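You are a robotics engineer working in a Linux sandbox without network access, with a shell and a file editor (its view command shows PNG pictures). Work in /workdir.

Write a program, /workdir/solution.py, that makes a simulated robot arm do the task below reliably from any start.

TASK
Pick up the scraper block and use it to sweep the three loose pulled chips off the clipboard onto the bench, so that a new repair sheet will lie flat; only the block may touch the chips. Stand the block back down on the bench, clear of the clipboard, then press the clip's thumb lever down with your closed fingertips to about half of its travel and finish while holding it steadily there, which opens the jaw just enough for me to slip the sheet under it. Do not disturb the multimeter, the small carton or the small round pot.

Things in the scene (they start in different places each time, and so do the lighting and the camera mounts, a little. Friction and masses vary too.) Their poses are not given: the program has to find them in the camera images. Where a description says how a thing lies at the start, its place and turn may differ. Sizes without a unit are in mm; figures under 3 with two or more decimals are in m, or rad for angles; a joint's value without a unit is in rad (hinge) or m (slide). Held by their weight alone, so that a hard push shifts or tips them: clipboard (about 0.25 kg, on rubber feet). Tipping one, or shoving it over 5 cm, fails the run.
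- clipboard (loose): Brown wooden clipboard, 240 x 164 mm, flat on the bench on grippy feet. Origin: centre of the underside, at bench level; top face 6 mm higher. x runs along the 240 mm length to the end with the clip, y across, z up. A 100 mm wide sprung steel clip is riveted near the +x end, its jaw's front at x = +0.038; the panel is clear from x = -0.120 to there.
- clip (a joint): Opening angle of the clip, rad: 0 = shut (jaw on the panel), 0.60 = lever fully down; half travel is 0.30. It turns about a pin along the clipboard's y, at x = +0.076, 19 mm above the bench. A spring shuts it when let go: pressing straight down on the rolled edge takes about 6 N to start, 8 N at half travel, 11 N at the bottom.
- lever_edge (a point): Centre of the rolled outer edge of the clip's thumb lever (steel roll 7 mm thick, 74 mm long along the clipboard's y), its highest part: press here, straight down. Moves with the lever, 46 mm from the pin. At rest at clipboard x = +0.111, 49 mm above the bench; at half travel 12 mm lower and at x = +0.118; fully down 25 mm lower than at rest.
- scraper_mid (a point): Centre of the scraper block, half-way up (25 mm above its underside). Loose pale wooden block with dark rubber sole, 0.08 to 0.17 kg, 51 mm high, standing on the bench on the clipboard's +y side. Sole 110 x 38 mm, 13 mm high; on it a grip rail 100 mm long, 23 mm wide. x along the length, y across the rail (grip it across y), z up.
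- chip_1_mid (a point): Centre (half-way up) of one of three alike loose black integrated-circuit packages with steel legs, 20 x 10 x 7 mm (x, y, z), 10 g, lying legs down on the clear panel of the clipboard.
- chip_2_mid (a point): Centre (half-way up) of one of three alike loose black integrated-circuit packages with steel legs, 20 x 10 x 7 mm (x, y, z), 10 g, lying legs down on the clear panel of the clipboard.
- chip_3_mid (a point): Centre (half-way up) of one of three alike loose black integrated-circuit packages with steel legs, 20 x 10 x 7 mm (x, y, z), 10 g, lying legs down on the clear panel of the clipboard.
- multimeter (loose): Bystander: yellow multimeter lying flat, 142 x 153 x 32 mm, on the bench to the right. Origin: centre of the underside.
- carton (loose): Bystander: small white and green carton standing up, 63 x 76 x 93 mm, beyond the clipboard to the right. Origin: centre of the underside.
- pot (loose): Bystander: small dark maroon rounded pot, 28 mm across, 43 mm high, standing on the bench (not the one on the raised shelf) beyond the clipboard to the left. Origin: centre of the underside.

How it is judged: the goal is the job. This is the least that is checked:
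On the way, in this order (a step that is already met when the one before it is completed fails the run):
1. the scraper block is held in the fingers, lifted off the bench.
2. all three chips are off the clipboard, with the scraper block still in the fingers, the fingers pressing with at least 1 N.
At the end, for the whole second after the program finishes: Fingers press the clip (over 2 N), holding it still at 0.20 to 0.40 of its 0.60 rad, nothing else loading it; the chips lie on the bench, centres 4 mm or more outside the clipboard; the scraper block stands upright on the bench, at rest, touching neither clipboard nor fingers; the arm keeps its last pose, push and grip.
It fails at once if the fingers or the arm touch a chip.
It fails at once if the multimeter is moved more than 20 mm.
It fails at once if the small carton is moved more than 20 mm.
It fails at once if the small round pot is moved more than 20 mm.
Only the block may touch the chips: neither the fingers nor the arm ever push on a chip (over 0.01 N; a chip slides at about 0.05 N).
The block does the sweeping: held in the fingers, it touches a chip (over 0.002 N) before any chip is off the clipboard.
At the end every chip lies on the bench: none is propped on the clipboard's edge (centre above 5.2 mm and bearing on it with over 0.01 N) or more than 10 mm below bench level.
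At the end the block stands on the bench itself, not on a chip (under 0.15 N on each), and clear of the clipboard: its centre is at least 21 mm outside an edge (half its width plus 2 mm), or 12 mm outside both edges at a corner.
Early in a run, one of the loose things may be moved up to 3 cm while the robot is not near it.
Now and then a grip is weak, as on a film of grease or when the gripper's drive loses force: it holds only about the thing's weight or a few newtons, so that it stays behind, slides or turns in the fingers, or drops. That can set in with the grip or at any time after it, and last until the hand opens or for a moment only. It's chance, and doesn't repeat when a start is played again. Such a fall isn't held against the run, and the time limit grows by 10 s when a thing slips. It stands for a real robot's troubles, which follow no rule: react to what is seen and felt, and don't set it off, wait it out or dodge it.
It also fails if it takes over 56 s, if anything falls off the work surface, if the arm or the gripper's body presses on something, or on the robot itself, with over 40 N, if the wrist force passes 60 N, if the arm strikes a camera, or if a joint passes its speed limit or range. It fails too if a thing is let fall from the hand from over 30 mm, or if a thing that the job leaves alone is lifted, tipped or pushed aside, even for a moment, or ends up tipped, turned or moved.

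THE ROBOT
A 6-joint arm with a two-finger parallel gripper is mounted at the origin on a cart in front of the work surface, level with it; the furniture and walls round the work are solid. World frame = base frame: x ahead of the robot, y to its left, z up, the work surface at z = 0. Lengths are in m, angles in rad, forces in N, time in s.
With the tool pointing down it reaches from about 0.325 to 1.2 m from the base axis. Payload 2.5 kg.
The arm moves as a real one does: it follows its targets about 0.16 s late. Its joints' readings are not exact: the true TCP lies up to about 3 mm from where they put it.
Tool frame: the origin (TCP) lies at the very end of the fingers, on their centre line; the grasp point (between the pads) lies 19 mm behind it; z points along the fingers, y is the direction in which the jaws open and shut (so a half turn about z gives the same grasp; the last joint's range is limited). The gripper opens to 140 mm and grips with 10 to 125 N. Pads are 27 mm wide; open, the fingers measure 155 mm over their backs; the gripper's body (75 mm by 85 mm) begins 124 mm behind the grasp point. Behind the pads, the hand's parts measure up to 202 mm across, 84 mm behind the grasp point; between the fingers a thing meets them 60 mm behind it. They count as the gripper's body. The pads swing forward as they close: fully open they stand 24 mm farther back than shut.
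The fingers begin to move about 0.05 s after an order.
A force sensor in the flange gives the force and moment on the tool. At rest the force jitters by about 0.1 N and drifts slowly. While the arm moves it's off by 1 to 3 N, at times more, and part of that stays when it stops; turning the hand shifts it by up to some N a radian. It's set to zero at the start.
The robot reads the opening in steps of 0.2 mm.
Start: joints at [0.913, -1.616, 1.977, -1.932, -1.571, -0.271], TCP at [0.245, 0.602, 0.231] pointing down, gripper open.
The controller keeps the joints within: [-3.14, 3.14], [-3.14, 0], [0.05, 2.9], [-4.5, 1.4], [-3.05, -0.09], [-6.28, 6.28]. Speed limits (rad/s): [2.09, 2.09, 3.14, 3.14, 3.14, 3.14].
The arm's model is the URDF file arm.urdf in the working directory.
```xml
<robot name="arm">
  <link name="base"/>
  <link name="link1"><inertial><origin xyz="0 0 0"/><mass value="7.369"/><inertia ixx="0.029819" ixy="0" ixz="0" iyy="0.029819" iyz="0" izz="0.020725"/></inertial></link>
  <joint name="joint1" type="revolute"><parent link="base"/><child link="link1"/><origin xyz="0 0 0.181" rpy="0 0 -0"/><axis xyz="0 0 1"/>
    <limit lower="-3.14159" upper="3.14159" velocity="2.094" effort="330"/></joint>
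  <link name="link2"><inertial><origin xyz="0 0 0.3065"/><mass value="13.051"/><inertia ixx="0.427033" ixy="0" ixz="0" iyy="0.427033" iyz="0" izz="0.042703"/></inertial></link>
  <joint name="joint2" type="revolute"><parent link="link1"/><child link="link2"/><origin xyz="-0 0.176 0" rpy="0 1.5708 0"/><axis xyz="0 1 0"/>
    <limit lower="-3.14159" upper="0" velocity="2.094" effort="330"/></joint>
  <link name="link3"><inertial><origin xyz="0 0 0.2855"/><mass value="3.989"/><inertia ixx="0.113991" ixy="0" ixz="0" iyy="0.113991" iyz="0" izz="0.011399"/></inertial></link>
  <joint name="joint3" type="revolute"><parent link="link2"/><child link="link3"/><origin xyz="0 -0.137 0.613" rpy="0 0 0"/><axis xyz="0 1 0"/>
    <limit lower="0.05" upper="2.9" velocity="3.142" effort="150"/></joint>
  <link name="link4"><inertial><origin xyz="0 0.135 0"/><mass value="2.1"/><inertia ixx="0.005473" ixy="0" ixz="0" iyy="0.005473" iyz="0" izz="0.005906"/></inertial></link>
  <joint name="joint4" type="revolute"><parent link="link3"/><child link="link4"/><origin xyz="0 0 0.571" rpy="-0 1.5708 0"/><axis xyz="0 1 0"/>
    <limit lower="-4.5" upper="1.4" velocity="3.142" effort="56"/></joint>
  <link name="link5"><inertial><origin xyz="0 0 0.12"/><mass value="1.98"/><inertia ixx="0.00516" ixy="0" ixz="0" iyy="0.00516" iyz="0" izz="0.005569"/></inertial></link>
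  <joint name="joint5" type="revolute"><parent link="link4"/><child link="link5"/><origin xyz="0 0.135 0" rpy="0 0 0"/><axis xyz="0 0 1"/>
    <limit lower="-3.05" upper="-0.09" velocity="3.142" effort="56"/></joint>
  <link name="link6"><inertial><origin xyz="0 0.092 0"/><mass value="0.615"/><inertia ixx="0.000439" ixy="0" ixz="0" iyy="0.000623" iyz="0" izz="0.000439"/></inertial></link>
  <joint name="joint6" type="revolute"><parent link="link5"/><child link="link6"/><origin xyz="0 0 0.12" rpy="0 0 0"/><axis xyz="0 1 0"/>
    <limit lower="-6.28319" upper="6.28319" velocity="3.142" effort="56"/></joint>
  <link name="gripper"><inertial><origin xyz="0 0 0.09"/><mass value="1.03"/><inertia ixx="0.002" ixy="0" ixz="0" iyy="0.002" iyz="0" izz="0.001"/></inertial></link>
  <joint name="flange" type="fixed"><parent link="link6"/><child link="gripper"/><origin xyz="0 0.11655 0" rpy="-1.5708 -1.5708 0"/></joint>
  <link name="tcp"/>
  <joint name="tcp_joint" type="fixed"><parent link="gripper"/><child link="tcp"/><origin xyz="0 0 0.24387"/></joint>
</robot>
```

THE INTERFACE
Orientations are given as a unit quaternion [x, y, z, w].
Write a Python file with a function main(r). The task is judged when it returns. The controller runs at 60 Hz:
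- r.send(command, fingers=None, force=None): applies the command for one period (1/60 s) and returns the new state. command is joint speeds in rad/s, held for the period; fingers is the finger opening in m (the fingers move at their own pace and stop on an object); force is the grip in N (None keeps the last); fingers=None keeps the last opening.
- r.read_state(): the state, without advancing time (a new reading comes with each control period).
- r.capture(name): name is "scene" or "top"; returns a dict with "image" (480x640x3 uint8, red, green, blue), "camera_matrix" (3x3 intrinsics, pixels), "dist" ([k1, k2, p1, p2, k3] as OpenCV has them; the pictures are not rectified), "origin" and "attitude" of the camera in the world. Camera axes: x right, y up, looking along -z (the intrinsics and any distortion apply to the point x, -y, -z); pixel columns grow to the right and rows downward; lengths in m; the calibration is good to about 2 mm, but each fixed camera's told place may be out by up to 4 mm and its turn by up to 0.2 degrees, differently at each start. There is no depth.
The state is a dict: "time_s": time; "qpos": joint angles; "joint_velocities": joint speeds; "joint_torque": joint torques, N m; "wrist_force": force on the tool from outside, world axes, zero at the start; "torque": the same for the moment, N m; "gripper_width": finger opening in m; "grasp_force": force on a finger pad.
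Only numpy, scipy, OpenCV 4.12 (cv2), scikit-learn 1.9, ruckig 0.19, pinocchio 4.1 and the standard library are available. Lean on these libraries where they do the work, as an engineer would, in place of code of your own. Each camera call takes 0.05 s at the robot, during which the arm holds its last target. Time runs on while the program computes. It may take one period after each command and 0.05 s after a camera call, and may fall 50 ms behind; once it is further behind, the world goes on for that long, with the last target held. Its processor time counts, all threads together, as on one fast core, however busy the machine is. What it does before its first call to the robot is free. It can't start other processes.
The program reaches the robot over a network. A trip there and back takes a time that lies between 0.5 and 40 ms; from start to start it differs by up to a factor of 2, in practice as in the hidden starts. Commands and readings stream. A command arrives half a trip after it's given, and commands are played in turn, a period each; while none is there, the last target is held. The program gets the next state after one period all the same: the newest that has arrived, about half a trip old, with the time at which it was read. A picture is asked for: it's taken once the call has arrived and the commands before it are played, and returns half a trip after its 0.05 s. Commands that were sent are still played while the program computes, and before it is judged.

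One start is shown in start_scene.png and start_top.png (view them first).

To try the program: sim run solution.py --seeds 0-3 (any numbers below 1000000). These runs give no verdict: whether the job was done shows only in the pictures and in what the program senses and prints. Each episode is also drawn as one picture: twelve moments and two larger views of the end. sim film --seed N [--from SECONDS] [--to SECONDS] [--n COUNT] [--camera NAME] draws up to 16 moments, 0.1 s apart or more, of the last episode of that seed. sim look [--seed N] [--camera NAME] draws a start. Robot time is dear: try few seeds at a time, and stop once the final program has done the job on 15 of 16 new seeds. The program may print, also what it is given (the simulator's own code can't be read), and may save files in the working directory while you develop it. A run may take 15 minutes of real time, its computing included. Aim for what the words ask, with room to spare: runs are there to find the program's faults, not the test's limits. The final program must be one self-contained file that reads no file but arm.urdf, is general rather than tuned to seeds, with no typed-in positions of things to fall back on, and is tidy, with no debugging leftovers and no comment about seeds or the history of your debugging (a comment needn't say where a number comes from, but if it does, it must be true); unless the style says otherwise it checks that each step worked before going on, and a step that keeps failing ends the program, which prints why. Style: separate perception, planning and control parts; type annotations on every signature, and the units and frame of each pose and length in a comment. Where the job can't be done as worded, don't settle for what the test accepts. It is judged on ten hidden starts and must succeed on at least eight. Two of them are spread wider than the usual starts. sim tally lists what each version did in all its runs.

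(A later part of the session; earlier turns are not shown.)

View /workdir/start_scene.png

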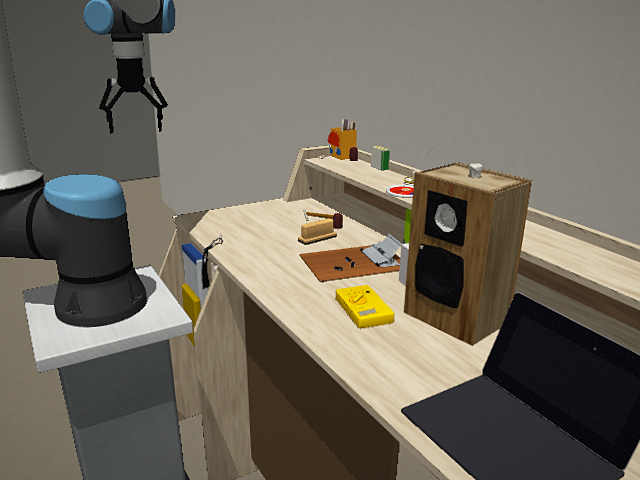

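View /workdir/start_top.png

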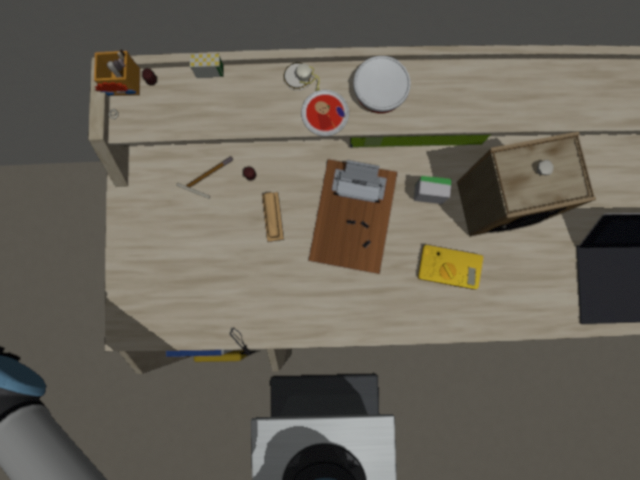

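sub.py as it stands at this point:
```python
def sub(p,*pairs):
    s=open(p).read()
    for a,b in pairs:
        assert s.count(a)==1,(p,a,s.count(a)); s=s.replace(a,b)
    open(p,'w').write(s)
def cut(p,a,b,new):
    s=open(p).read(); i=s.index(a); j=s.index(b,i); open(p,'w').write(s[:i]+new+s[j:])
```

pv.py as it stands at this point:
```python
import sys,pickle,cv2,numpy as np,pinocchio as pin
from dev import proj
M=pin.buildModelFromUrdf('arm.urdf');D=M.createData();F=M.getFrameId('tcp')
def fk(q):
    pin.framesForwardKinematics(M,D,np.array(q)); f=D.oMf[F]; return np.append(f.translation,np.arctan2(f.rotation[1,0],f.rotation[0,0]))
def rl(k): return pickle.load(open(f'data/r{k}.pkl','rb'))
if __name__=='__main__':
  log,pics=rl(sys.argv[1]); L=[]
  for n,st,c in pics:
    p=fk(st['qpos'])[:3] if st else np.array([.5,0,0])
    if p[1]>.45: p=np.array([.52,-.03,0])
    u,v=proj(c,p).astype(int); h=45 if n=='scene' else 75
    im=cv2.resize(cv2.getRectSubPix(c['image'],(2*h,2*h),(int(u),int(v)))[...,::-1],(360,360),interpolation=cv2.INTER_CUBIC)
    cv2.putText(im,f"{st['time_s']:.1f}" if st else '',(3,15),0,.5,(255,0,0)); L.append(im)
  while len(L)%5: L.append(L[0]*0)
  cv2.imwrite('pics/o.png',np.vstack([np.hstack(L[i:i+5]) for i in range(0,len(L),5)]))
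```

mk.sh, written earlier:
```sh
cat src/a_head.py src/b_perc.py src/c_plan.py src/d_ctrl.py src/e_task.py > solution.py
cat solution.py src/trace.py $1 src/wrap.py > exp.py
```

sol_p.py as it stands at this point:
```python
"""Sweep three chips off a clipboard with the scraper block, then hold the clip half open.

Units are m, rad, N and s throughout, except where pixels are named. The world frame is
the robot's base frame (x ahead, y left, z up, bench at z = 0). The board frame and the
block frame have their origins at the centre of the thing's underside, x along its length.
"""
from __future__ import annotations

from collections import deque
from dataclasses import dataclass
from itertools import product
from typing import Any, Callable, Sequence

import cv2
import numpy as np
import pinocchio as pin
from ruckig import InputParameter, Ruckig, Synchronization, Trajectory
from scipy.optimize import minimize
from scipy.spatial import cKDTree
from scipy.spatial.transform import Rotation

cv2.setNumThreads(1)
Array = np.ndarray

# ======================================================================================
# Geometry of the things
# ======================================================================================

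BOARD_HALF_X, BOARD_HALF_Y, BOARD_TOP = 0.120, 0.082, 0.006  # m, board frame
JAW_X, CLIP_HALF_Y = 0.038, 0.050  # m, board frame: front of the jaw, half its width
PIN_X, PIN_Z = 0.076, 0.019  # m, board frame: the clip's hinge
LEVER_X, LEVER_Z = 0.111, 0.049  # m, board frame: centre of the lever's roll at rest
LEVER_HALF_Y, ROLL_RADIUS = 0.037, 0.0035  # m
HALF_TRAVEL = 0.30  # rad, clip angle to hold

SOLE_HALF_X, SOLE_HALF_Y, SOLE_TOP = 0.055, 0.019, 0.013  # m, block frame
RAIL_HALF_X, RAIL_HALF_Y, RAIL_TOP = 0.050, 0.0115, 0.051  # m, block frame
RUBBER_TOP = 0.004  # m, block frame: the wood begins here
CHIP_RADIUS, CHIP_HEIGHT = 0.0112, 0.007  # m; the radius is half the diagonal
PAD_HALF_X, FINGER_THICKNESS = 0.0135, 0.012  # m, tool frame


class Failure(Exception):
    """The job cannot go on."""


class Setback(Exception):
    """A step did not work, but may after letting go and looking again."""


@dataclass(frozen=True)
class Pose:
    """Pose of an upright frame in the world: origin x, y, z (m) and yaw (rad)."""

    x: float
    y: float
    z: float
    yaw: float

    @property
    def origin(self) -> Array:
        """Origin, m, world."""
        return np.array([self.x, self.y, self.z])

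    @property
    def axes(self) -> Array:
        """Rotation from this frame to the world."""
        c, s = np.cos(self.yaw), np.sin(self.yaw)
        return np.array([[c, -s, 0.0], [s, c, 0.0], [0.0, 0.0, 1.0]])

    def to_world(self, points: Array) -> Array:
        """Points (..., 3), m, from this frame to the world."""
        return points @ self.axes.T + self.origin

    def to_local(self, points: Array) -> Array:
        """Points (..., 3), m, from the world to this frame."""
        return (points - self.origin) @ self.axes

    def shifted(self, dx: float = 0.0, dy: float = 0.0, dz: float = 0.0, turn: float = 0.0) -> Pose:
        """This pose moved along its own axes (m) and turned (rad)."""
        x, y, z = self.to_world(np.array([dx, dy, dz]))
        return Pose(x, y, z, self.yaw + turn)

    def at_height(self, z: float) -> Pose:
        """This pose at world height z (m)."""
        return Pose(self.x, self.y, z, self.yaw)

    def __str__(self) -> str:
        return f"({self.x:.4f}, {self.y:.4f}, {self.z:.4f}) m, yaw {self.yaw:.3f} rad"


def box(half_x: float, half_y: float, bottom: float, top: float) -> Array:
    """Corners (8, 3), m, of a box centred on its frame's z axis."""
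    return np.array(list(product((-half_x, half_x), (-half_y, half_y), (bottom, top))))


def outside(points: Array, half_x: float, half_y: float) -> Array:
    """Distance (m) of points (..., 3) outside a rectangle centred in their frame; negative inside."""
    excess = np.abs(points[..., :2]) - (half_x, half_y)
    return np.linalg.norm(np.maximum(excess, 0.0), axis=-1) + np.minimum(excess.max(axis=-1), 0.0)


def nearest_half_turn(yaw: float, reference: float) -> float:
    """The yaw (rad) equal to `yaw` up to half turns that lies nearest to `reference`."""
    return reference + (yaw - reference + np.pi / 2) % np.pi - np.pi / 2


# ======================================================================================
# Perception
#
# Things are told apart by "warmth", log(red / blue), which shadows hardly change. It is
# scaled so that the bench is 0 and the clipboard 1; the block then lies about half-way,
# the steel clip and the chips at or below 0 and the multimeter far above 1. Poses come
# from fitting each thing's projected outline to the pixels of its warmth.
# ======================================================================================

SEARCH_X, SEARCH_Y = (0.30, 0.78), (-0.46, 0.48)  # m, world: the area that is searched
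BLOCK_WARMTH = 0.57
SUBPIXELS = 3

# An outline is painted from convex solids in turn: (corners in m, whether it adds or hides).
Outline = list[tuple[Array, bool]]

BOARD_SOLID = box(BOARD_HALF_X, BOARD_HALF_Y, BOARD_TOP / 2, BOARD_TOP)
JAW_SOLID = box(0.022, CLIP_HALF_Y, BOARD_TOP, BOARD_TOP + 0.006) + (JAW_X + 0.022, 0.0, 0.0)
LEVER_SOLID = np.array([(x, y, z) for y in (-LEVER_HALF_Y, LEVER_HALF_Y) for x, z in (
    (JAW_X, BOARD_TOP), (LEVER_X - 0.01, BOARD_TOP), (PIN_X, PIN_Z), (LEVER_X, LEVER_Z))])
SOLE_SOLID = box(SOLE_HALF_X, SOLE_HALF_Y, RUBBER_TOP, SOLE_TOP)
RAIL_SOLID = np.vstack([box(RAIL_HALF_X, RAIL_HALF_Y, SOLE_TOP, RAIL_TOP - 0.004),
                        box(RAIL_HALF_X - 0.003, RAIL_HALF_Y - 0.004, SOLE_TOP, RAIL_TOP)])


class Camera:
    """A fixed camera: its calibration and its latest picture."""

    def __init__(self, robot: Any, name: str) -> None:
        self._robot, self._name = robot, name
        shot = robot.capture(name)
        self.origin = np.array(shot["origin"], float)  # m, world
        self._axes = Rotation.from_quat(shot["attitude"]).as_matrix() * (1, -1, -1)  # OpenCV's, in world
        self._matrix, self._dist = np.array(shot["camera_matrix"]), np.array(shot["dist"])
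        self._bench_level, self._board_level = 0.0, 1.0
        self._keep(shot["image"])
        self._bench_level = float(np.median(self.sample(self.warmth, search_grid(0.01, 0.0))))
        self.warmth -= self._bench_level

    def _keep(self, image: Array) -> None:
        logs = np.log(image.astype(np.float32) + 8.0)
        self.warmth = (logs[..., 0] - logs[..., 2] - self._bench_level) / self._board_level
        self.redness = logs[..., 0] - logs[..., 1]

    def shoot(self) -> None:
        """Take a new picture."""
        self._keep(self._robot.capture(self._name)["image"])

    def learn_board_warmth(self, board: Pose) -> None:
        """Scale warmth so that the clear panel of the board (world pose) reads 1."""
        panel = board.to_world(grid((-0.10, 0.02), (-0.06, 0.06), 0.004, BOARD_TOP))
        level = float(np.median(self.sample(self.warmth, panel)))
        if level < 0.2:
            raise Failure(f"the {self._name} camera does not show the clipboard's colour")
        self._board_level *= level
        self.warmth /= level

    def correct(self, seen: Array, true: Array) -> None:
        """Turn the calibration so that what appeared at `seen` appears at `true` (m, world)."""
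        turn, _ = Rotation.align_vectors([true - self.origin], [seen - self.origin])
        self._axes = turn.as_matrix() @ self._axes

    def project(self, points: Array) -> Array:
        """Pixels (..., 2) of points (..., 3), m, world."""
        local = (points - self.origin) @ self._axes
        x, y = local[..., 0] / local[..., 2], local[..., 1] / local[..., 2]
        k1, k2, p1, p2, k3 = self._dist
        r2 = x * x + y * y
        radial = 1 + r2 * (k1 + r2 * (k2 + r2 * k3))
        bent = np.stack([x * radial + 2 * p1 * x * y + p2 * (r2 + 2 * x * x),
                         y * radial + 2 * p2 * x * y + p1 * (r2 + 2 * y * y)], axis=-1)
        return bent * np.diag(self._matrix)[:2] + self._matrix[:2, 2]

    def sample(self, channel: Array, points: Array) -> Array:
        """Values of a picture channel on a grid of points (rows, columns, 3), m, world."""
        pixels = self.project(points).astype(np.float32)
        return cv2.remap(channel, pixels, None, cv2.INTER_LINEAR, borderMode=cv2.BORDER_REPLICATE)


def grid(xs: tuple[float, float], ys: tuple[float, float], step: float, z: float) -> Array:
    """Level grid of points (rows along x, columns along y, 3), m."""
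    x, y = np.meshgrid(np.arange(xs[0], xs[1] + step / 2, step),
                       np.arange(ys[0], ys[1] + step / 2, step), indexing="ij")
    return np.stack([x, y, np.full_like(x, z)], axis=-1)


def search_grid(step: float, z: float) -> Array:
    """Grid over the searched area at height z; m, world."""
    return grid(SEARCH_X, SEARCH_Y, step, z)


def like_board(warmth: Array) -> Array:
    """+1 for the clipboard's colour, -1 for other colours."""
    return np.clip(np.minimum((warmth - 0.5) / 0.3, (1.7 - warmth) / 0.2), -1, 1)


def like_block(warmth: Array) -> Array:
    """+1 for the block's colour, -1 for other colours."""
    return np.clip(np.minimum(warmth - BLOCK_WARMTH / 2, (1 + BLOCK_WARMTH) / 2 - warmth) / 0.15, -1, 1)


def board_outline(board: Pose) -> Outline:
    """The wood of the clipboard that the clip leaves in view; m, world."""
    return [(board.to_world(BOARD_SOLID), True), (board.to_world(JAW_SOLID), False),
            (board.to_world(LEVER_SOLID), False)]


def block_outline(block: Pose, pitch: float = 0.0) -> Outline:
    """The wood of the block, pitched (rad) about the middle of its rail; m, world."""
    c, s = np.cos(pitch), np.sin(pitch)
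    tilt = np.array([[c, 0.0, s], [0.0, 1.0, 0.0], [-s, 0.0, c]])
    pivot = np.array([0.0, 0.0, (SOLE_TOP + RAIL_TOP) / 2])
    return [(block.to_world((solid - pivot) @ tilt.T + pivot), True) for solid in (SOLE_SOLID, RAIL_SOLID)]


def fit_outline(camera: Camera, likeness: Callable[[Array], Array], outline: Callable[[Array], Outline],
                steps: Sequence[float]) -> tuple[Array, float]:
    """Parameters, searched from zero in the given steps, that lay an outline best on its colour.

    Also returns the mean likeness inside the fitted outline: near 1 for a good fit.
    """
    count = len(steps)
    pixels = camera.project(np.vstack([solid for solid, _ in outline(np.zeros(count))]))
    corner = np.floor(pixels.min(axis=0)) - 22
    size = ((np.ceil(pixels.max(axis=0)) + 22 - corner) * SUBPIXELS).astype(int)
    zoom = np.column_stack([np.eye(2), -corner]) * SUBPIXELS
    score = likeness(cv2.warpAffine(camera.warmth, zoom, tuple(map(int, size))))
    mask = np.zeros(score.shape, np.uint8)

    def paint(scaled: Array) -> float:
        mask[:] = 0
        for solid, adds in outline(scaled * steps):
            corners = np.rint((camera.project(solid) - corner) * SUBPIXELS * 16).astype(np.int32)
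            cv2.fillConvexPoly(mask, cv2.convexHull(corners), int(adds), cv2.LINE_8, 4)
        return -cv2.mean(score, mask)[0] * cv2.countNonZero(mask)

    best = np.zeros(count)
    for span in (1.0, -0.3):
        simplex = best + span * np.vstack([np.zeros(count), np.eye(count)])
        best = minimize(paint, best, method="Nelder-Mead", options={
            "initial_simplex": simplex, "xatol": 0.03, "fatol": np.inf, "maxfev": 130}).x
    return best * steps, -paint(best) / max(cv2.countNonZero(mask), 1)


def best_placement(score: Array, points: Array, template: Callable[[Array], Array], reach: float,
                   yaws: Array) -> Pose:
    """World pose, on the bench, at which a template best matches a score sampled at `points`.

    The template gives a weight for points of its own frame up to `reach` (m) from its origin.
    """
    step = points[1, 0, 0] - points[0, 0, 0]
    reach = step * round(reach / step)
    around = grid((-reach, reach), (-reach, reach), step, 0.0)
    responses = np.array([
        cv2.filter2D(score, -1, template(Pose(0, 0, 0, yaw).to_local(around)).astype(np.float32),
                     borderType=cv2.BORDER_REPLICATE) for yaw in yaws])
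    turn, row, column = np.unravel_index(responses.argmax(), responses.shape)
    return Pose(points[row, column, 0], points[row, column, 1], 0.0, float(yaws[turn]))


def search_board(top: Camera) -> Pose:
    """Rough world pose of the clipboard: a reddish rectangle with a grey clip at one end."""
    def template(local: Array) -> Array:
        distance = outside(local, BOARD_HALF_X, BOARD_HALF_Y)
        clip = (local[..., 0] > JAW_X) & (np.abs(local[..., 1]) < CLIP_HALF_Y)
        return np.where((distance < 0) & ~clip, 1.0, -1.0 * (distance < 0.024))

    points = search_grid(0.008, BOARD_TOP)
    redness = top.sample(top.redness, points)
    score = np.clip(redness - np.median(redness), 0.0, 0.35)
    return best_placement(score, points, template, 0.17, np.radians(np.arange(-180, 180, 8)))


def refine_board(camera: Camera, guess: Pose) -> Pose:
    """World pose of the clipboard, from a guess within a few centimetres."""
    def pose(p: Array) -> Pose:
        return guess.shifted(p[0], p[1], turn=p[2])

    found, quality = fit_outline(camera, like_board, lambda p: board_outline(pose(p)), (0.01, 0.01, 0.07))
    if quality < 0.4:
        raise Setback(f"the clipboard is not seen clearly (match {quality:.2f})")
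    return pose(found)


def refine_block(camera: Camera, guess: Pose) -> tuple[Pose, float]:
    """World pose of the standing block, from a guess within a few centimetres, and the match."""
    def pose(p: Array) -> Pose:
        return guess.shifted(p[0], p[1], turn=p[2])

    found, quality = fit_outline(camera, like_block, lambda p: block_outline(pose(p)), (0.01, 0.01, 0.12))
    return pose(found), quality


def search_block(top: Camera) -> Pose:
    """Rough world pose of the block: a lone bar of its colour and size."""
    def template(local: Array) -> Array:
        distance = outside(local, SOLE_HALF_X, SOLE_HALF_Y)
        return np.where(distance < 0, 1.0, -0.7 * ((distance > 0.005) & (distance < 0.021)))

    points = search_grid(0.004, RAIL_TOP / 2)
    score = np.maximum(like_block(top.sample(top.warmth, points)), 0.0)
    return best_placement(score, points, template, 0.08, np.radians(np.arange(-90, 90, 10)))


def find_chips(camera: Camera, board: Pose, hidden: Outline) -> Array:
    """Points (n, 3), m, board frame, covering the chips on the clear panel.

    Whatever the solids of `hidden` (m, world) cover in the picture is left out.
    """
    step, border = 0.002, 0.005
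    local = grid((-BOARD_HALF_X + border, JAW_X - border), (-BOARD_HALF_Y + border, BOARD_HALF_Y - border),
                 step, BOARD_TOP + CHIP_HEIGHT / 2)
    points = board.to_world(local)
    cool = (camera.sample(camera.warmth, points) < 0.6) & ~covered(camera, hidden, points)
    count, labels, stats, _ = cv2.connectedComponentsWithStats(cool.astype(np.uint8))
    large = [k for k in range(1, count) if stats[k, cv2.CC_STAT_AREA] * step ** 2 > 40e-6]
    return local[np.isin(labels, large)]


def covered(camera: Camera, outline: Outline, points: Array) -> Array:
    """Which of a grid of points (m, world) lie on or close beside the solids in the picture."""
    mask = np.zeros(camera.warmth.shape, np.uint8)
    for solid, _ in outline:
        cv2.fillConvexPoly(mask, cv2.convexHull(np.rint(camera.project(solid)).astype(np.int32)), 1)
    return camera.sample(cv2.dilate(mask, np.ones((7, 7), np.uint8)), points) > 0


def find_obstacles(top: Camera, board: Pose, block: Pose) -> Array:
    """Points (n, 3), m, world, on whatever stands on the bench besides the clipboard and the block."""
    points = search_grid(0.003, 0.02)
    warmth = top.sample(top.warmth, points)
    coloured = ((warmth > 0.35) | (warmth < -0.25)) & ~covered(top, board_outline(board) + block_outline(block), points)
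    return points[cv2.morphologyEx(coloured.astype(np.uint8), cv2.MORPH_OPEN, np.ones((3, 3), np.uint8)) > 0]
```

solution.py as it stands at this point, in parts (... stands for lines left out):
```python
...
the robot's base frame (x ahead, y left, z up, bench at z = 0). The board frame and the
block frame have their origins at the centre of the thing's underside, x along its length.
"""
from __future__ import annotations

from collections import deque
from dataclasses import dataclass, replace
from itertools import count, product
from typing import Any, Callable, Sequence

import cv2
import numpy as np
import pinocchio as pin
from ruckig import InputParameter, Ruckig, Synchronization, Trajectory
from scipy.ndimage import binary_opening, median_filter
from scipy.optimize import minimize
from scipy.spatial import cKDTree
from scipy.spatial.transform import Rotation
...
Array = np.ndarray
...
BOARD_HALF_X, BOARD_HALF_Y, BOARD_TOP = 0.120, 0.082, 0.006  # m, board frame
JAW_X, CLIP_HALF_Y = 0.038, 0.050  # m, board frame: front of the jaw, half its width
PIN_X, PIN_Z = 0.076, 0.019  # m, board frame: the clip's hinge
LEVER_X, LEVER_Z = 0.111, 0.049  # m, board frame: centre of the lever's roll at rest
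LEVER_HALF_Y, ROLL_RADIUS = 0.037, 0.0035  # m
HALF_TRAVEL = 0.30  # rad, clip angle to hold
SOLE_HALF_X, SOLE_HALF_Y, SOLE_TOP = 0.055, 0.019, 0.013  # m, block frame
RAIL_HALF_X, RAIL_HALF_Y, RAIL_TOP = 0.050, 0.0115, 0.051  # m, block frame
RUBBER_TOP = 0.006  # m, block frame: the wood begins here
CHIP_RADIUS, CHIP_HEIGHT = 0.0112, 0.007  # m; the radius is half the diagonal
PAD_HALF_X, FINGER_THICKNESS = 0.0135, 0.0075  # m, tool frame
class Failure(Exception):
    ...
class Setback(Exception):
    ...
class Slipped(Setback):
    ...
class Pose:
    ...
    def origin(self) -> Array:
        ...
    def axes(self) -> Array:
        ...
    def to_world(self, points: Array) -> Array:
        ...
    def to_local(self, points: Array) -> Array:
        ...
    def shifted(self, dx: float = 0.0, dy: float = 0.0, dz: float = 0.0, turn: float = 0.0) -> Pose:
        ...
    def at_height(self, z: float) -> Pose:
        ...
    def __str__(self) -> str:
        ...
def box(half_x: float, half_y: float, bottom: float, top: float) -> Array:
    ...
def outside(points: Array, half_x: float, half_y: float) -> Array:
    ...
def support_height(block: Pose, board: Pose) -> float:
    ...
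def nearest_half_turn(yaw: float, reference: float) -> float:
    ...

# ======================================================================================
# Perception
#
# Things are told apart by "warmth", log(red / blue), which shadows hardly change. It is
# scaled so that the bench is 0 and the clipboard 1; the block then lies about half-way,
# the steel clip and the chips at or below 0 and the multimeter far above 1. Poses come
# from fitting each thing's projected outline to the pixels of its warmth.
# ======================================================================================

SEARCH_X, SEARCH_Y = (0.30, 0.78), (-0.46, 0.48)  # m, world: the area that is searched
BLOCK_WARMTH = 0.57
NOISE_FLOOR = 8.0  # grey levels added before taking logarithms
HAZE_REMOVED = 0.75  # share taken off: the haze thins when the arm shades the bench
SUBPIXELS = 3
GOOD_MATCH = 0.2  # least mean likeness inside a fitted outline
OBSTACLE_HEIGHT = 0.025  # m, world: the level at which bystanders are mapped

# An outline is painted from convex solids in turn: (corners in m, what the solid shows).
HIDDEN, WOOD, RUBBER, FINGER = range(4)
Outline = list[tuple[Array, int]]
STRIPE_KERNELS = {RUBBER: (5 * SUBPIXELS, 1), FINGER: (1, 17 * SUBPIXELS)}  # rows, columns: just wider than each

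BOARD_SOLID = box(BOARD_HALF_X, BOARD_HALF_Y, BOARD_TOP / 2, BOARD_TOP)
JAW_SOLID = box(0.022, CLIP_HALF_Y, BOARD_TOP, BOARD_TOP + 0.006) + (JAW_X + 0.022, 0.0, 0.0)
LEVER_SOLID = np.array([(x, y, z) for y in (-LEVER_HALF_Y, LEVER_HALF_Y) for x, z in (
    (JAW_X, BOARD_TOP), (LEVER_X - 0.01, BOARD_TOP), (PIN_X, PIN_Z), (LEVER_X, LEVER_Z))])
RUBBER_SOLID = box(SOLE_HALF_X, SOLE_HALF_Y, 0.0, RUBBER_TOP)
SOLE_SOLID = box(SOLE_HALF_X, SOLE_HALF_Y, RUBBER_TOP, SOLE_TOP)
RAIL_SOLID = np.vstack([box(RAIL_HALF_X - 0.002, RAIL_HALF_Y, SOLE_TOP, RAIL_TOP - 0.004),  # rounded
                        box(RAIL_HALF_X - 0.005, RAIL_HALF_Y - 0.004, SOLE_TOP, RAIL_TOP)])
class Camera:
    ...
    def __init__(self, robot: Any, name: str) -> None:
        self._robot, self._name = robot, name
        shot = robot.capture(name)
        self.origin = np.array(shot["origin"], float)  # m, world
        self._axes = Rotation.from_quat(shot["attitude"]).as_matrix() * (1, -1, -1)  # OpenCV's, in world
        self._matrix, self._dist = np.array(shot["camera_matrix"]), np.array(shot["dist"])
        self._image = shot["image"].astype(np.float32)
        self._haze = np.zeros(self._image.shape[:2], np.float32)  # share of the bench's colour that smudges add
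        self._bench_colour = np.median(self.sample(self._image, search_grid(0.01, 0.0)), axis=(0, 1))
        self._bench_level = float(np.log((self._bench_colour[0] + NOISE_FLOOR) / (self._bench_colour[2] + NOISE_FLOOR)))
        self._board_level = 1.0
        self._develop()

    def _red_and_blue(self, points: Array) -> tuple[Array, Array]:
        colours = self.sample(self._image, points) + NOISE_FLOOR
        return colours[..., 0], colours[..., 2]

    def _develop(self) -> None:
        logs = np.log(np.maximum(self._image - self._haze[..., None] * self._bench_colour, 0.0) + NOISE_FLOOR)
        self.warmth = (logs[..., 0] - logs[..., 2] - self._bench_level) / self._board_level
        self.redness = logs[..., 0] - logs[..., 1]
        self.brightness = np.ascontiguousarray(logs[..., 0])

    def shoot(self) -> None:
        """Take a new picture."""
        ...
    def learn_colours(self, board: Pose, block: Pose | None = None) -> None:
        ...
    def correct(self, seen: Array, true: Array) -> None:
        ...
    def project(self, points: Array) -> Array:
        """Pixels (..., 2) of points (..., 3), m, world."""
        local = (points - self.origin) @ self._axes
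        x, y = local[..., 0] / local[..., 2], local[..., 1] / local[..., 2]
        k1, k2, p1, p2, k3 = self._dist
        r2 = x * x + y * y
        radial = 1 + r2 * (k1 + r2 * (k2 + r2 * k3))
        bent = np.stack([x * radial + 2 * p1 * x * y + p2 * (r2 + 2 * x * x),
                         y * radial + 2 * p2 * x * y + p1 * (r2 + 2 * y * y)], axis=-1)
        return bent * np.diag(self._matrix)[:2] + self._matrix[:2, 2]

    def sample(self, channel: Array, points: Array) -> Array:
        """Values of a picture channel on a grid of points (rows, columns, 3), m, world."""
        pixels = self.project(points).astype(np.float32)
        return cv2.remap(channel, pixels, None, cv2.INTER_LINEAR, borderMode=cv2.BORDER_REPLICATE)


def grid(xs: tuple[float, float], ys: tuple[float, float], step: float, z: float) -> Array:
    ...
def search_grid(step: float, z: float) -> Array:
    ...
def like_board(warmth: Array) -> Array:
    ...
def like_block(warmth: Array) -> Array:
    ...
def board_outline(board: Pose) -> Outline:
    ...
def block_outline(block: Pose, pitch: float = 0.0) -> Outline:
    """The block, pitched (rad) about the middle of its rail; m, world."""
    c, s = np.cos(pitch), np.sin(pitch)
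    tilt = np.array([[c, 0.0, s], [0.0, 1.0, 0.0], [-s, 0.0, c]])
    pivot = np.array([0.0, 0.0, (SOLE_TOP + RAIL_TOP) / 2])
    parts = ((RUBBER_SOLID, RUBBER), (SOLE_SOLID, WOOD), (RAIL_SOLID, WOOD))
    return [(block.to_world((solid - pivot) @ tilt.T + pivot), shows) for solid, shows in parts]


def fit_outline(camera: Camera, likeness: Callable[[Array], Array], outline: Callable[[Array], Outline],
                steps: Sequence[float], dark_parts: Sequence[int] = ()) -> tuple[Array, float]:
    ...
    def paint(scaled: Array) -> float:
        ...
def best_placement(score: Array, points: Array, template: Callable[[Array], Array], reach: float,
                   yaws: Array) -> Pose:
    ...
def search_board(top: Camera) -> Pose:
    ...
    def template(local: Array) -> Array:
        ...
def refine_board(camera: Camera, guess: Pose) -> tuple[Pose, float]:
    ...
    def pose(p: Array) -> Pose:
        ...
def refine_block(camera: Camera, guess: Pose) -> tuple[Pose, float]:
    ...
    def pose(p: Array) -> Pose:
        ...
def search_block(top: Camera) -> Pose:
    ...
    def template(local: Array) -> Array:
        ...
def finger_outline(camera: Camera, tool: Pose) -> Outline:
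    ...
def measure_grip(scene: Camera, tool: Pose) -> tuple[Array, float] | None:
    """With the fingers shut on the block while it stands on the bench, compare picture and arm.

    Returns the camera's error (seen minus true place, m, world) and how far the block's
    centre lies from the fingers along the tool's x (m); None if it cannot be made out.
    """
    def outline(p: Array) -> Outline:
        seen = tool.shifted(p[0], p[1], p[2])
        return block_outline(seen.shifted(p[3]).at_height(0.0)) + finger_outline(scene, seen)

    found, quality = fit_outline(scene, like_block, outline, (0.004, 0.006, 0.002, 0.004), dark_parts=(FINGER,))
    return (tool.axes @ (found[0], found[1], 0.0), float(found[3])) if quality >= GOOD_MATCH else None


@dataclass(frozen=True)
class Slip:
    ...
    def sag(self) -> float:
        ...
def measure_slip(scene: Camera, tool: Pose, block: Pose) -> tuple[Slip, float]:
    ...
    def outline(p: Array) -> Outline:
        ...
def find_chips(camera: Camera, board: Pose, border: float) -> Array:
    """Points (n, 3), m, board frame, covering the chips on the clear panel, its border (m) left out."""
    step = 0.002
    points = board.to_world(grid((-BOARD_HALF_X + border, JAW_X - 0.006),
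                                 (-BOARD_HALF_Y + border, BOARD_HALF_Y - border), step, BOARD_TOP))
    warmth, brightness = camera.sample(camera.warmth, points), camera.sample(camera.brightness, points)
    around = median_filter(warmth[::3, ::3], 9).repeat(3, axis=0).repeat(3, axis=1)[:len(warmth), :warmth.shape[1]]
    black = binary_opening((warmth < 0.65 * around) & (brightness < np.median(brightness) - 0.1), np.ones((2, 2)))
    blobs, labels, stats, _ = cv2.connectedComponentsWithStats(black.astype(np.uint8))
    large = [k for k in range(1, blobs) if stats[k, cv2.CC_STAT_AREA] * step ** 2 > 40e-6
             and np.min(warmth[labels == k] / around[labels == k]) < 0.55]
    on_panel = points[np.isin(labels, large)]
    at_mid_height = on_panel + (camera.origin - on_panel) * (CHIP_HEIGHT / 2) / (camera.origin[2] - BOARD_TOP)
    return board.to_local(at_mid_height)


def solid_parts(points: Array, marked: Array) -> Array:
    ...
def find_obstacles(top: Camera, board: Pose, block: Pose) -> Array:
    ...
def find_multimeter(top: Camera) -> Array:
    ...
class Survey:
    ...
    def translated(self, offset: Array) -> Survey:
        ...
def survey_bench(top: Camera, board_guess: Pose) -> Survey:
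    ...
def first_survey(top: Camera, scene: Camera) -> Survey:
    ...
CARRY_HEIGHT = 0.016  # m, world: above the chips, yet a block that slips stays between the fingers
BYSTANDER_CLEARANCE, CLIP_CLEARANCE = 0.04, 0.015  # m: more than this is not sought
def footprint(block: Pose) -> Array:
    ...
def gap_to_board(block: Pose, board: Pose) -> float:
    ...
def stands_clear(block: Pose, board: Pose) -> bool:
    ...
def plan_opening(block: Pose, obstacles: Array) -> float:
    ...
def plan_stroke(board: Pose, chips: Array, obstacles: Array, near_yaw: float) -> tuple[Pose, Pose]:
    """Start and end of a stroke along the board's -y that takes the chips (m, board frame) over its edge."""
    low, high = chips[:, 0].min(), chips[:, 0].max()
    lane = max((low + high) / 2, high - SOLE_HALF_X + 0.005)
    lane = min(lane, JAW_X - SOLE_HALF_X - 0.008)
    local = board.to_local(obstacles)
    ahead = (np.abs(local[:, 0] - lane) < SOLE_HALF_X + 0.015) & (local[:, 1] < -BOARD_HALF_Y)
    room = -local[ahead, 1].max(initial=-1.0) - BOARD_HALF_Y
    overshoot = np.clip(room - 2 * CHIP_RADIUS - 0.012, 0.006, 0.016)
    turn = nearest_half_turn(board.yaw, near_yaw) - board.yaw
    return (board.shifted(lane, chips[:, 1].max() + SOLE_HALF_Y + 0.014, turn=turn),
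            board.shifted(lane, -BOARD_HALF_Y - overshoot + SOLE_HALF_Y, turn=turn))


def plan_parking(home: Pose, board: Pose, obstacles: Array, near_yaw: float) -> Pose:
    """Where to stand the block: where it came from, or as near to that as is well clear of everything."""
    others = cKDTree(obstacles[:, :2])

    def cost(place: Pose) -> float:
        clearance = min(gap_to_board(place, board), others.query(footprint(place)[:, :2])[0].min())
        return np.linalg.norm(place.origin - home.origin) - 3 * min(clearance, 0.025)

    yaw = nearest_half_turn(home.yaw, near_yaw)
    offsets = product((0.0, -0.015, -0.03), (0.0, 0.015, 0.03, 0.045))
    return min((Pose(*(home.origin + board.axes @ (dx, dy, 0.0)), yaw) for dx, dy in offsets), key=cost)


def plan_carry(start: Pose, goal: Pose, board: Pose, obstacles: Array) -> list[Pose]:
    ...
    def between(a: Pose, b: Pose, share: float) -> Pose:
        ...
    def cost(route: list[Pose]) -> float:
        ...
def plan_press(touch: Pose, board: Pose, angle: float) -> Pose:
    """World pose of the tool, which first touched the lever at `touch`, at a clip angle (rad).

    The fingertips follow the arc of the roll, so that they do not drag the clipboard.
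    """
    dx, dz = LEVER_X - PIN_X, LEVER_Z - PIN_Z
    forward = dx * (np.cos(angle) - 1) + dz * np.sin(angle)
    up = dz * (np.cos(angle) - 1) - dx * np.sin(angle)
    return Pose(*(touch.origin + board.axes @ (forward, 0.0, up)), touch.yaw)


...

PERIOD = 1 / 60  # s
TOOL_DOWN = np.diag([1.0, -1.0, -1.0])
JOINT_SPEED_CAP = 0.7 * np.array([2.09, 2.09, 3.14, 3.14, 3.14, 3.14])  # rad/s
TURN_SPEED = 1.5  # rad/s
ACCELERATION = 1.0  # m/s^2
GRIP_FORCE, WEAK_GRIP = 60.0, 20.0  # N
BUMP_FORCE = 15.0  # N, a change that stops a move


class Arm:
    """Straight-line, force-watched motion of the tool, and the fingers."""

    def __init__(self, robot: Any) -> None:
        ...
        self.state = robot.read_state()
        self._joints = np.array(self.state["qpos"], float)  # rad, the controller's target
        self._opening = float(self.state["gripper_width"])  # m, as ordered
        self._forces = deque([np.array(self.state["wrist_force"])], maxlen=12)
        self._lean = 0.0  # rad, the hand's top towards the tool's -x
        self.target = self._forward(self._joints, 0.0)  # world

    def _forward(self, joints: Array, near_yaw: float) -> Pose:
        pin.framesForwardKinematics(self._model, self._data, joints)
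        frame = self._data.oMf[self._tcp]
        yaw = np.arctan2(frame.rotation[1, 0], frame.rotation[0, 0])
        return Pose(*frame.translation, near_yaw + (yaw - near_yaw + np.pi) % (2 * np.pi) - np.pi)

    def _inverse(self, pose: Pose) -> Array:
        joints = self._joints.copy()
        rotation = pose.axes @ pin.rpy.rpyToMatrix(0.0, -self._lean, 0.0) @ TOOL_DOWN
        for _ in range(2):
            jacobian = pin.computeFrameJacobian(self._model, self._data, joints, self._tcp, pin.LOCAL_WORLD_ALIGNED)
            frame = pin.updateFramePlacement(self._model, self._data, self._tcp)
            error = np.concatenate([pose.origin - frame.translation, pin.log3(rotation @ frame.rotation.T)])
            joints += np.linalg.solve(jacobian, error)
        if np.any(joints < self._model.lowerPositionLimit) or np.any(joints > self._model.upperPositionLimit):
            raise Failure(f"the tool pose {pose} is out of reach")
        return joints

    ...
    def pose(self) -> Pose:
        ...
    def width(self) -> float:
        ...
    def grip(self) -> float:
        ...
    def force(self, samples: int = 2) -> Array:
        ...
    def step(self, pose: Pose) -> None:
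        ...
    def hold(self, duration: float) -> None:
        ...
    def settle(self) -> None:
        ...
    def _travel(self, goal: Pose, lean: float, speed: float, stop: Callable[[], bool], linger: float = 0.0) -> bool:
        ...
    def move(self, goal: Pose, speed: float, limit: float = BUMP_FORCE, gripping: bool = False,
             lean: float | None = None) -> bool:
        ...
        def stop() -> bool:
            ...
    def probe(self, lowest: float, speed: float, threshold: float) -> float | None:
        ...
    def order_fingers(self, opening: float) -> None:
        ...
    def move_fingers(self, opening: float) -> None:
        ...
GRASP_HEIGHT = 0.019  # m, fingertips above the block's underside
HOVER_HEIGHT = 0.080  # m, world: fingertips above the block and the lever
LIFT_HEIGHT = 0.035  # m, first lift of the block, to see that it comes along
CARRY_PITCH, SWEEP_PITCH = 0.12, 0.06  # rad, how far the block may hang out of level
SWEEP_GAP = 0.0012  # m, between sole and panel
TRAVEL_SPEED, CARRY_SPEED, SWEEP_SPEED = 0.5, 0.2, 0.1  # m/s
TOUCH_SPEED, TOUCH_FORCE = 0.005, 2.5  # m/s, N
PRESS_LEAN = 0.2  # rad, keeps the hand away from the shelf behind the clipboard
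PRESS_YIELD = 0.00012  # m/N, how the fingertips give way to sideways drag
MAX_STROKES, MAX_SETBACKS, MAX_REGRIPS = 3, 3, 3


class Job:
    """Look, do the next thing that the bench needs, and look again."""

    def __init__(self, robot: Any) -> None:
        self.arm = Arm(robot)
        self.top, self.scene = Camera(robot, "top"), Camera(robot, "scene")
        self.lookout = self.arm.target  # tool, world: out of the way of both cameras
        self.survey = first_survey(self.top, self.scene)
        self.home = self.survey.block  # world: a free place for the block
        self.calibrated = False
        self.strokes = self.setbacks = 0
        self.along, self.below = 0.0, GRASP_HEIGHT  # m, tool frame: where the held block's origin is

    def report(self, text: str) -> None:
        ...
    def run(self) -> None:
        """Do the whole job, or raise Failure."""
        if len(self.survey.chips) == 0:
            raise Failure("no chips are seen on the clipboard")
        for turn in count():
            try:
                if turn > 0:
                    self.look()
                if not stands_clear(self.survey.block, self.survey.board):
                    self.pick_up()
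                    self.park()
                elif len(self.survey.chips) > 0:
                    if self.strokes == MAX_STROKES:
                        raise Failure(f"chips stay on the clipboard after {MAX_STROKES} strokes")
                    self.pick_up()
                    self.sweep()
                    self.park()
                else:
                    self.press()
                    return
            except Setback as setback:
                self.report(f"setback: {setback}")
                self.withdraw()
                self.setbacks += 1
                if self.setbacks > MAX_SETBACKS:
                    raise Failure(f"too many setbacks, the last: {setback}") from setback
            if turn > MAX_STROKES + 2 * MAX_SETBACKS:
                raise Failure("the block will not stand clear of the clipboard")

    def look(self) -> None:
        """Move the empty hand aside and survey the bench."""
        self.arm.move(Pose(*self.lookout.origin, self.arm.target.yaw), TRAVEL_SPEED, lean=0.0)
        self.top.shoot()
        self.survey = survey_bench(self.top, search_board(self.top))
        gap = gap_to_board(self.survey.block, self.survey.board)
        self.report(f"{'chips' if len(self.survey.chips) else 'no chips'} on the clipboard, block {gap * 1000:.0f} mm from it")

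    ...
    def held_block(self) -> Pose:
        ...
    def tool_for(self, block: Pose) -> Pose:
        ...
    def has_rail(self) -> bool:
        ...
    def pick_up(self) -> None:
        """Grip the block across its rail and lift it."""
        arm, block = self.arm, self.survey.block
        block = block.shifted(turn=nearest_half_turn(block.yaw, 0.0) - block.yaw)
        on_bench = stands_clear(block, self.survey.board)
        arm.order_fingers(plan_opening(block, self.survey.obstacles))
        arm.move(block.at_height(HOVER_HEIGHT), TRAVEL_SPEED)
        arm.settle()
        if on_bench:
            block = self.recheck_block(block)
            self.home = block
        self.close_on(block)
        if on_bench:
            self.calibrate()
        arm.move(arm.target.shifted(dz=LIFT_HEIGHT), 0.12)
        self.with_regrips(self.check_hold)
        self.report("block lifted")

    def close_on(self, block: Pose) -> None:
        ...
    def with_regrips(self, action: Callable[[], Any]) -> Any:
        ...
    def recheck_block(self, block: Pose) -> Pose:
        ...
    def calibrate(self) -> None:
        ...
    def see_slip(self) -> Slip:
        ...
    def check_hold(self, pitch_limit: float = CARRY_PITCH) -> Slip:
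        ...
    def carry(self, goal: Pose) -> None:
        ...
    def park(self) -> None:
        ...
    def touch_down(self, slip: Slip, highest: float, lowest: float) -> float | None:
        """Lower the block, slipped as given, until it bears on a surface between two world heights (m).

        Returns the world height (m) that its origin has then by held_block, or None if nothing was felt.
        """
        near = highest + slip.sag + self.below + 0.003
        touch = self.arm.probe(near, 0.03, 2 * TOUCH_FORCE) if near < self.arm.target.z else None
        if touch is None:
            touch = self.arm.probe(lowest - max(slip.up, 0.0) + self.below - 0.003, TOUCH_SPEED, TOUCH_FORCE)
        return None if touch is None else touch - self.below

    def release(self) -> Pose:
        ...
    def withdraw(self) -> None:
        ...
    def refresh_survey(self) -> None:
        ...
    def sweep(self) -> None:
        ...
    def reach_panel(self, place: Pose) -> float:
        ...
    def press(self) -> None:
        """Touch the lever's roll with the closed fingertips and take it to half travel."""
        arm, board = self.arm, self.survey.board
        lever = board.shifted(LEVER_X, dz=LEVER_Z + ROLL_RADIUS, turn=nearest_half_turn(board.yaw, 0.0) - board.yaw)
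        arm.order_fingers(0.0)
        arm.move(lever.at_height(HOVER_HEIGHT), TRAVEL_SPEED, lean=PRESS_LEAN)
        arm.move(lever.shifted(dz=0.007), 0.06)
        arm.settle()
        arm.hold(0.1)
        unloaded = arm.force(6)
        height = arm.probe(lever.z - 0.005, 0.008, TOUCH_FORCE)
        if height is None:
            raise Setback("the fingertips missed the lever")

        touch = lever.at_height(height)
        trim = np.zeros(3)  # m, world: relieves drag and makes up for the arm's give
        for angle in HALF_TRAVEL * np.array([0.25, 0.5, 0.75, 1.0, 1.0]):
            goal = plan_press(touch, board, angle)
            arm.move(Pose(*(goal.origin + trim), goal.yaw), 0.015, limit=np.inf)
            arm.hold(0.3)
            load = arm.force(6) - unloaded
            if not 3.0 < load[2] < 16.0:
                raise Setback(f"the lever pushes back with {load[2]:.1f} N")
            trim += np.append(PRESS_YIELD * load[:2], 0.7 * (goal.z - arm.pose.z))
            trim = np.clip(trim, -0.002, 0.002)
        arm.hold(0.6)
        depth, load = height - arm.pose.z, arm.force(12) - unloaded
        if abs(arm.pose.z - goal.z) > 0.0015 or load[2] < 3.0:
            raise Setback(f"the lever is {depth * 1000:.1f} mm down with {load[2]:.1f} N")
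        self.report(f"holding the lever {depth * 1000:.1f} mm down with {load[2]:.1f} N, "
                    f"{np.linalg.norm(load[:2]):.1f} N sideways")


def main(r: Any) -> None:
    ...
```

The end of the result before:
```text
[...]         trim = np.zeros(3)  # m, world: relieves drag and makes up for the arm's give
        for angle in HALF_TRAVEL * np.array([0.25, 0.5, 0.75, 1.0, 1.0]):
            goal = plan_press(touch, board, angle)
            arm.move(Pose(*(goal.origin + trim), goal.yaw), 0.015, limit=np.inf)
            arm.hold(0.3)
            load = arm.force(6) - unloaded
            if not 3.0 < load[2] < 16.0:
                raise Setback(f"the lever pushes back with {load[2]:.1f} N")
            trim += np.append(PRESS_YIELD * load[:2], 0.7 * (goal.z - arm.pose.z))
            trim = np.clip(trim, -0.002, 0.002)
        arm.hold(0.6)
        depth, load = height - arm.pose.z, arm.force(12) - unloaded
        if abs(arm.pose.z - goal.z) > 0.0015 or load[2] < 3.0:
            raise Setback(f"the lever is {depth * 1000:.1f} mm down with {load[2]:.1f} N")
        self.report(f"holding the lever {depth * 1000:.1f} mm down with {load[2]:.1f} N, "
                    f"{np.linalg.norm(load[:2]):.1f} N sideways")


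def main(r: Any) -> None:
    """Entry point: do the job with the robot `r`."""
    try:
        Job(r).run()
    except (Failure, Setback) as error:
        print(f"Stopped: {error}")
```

```bash
cd /workdir; python - <<'E'
from sub import *
P='src/b_perc.py'
cut(P,"        local = (points - self.origin) @ self._axes","    def sample(",'''        local = ((points - self.origin) @ self._axes).reshape(-1, 3)
        pixels, _ = cv2.projectPoints(local, np.zeros(3), np.zeros(3), self._matrix, self._dist)
        return pixels.reshape(*points.shape[:-1], 2)

''')
sub(P,("JAW_X - 0.006),","JAW_X - 0.004 - border),"),
("""    c, s = np.cos(pitch), np.sin(pitch)
    tilt = np.array([[c, 0.0, s], [0.0, 1.0, 0.0], [-s, 0.0, c]])
    pivot = np.array([0.0, 0.0, (SOLE_TOP + RAIL_TOP) / 2])
""","""    tilt = pin.rpy.rpyToMatrix(0.0, pitch, 0.0)
    pivot = np.array([0.0, 0.0, (SOLE_TOP + RAIL_TOP) / 2])  # m, block frame
"""),
("""        self._bench_level = float(np.log((self._bench_colour[0] + NOISE_FLOOR) / (self._bench_colour[2] + NOISE_FLOOR)))
        self._board_level = 1.0
""","""        red, _, blue = self._bench_colour + NOISE_FLOOR
        self._bench_level, self._board_level = float(np.log(red / blue)), 1.0  # offset and scale of warmth
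"""),
("    def _red_and_blue(self, points: Array) -> tuple[Array, Array]:\n","    def _red_and_blue(self, points: Array) -> tuple[Array, Array]:\n        \"\"\"Raw red and blue on a grid of points (m, world).\"\"\"\n"),
("    def _develop(self) -> None:\n","    def _develop(self) -> None:\n        \"\"\"Take the haze off the latest picture and derive its channels.\"\"\"\n"),
("BOARD_SOLID = box(","# Corners, m, in the board frame and in the block frame.\nBOARD_SOLID = box("),
("(0.004, 0.006, 0.002, 0.004), dark_parts=(FINGER,))","steps, dark_parts=(FINGER,))"),
("    found, quality = fit_outline(scene, like_block, outline, steps,","    steps = (0.004, 0.006, 0.002, 0.004)  # m, tool frame: the camera's error in x, y, z; the block along x\n    found, quality = fit_outline(scene, like_block, outline, steps,"),
("    step = 0.002\n","    step = 0.002  # m\n"),
("    large = [k for k in range(1, blobs) if stats[k, cv2.CC_STAT_AREA] * step ** 2 > 40e-6\n","    large = [k for k in range(1, blobs) if stats[k, cv2.CC_STAT_AREA] * step ** 2 > 40e-6  # m^2\n"),
("# from fitting each thing's projected outline to the pixels of its warmth.\n","# from fitting each thing's projected outline to the pixels of its warmth. Smudges on a\n# lens pale the colours, so their haze is mapped in the first picture and taken off.\n"))
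C='src/c_plan.py'
sub(C,("    lane = max((low + high) / 2, high - SOLE_HALF_X + 0.005)\n","    lane = max((low + high) / 2, high - SOLE_HALF_X + 0.005)  # m, board x of the block's centre\n"),
("- BOARD_HALF_Y\n    overshoot = np.clip(room - 2 * CHIP_RADIUS - 0.012, 0.006, 0.016)","- BOARD_HALF_Y  # m, free bench beyond the edge\n    overshoot = np.clip(room - 2 * CHIP_RADIUS - 0.012, 0.006, 0.016)  # m, of the sole's front past the edge"),
("(0.0, 0.015, 0.03, 0.045))\n","(0.0, 0.015, 0.03, 0.045))  # m, along the board's x and y\n"),
("dx, dz = LEVER_X - PIN_X, LEVER_Z - PIN_Z\n","dx, dz = LEVER_X - PIN_X, LEVER_Z - PIN_Z  # m, board frame: from the pin to the roll at rest\n"))
D='src/d_ctrl.py'
sub(D,("BUMP_FORCE = 15.0  # N, a change that stops a move","BUMP_FORCE, TRAVEL_BUMP_FORCE = 15.0, 25.0  # N, changes that stop a move; turning shifts the reading"),
("near_yaw: float) -> Pose:\n        pin","near_yaw: float) -> Pose:\n        \"\"\"World pose of the tool at joint angles (rad), its yaw taken near a given one (rad).\"\"\"\n        pin"),
("    def _inverse(self, pose: Pose) -> Array:\n","    def _inverse(self, pose: Pose) -> Array:\n        \"\"\"Joint angles (rad) for a world pose close to the present target.\"\"\"\n"))
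T='src/e_task.py'
sub(T,("TRAVEL_SPEED, lean=0.0)","TRAVEL_SPEED, TRAVEL_BUMP_FORCE, lean=0.0)"),
("arm.move(block.at_height(HOVER_HEIGHT), TRAVEL_SPEED)","arm.move(block.at_height(HOVER_HEIGHT), TRAVEL_SPEED, TRAVEL_BUMP_FORCE)"),
("TRAVEL_SPEED, lean=PRESS_LEAN)","TRAVEL_SPEED, TRAVEL_BUMP_FORCE, lean=PRESS_LEAN)"),
("for turn in count():","for turn in range(MAX_TURNS):"),
("""            if turn > MAX_STROKES + 2 * MAX_SETBACKS:
                raise Failure("the block will not stand clear of the clipboard")
""","""        raise Failure("the block will not stand clear of the clipboard")
"""),
("MAX_STROKES, MAX_SETBACKS, MAX_REGRIPS = 3, 3, 3","MAX_TURNS, MAX_STROKES, MAX_SETBACKS, MAX_REGRIPS = 8, 3, 3, 3"),
("""        self.report(f"{'chips' if len(self.survey.chips) else 'no chips'} on the clipboard, block {gap * 1000:.0f} mm from it")
""","""        chips = "chips" if len(self.survey.chips) else "no chips"
        self.report(f"{chips} on the clipboard, block {gap * 1000:.0f} mm from it")
"""),
("# m, tool frame: where the held block's origin is","# m, the held block's origin: along the tool's x, under the TCP"),
("        near = highest + slip.sag + self.below + 0.003\n","        near = highest + slip.sag + self.below + 0.003  # m, world height of the tool\n"),
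("        touch = lever.at_height(height)\n","        touch = lever.at_height(height)  # tool, world\n"))
sub('src/a_head.py',("import count, product","import product"))
E
sh mk.sh; awk 'length>120{print FNR": "length}' solution.py; export OMP_NUM_THREADS=1 OPENBLAS_NUM_THREADS=1; python aug.py 3 1 3 4 14 | head -8; python - <<'E'
from pv import *
for k in range(1,20):
    log,_=rl(k); F=np.array([s['wrist_force'] for c,f,s in log]); P=np.array([fk(s['qpos']) for c,f,s in log]); W=np.array([s['gripper_width'] for c,f,s in log])
    v=np.linalg.norm(np.gradient(P[:,:2],axis=0),axis=1)*60; i=np.where((P[:,2]<.0268)&(P[:,2]>.025)&(v>.01)&(W<.03))[0]
    if len(i)<20: continue
    i=i[i<i[0]+130]; d=np.array([np.linalg.norm(F[j-2:j+1].mean(0)-F[i[0]-12:i[0]-8].mean(0)) for j in i]); print(k,d.max().round(1),end=' | ')
E
```

```text
clean q [0.87 0.83 0.86 0.79]
fails []
12 q [0.67 0.68 0.74 0.83]
board        [0.2 0.4 0.4] [0.3 0.6 1. ] [0.5 0.6 1.1]
block        [0.1 0.1 0.3] [0.3 0.3 0.6] [0.8 0.7 1.6]
chips        [0. 0. 0.] [0. 0. 2.] [2. 0. 2.]
hover        [0.3 0.2 1.7] [0.9 1.3 4. ] [1.1 1.6 6.7]
hover_moved  [0.4 0.3 2.1] [0.7 1.  4.3] [1.  1.2 6.9]
1 1.5 | 2 1.3 | 3 1.6 | 4 1.7 | 5 1.4 | 6 1.6 | 7 1.6 | 8 1.5 | 9 1.6 | 10 1.4 | 11 1.7 | 13 1.2 | 14 1.9 | 15 1.4 | 16 1.7 | 17 1.7 | 18 1.5 | 19 1.5 |
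```

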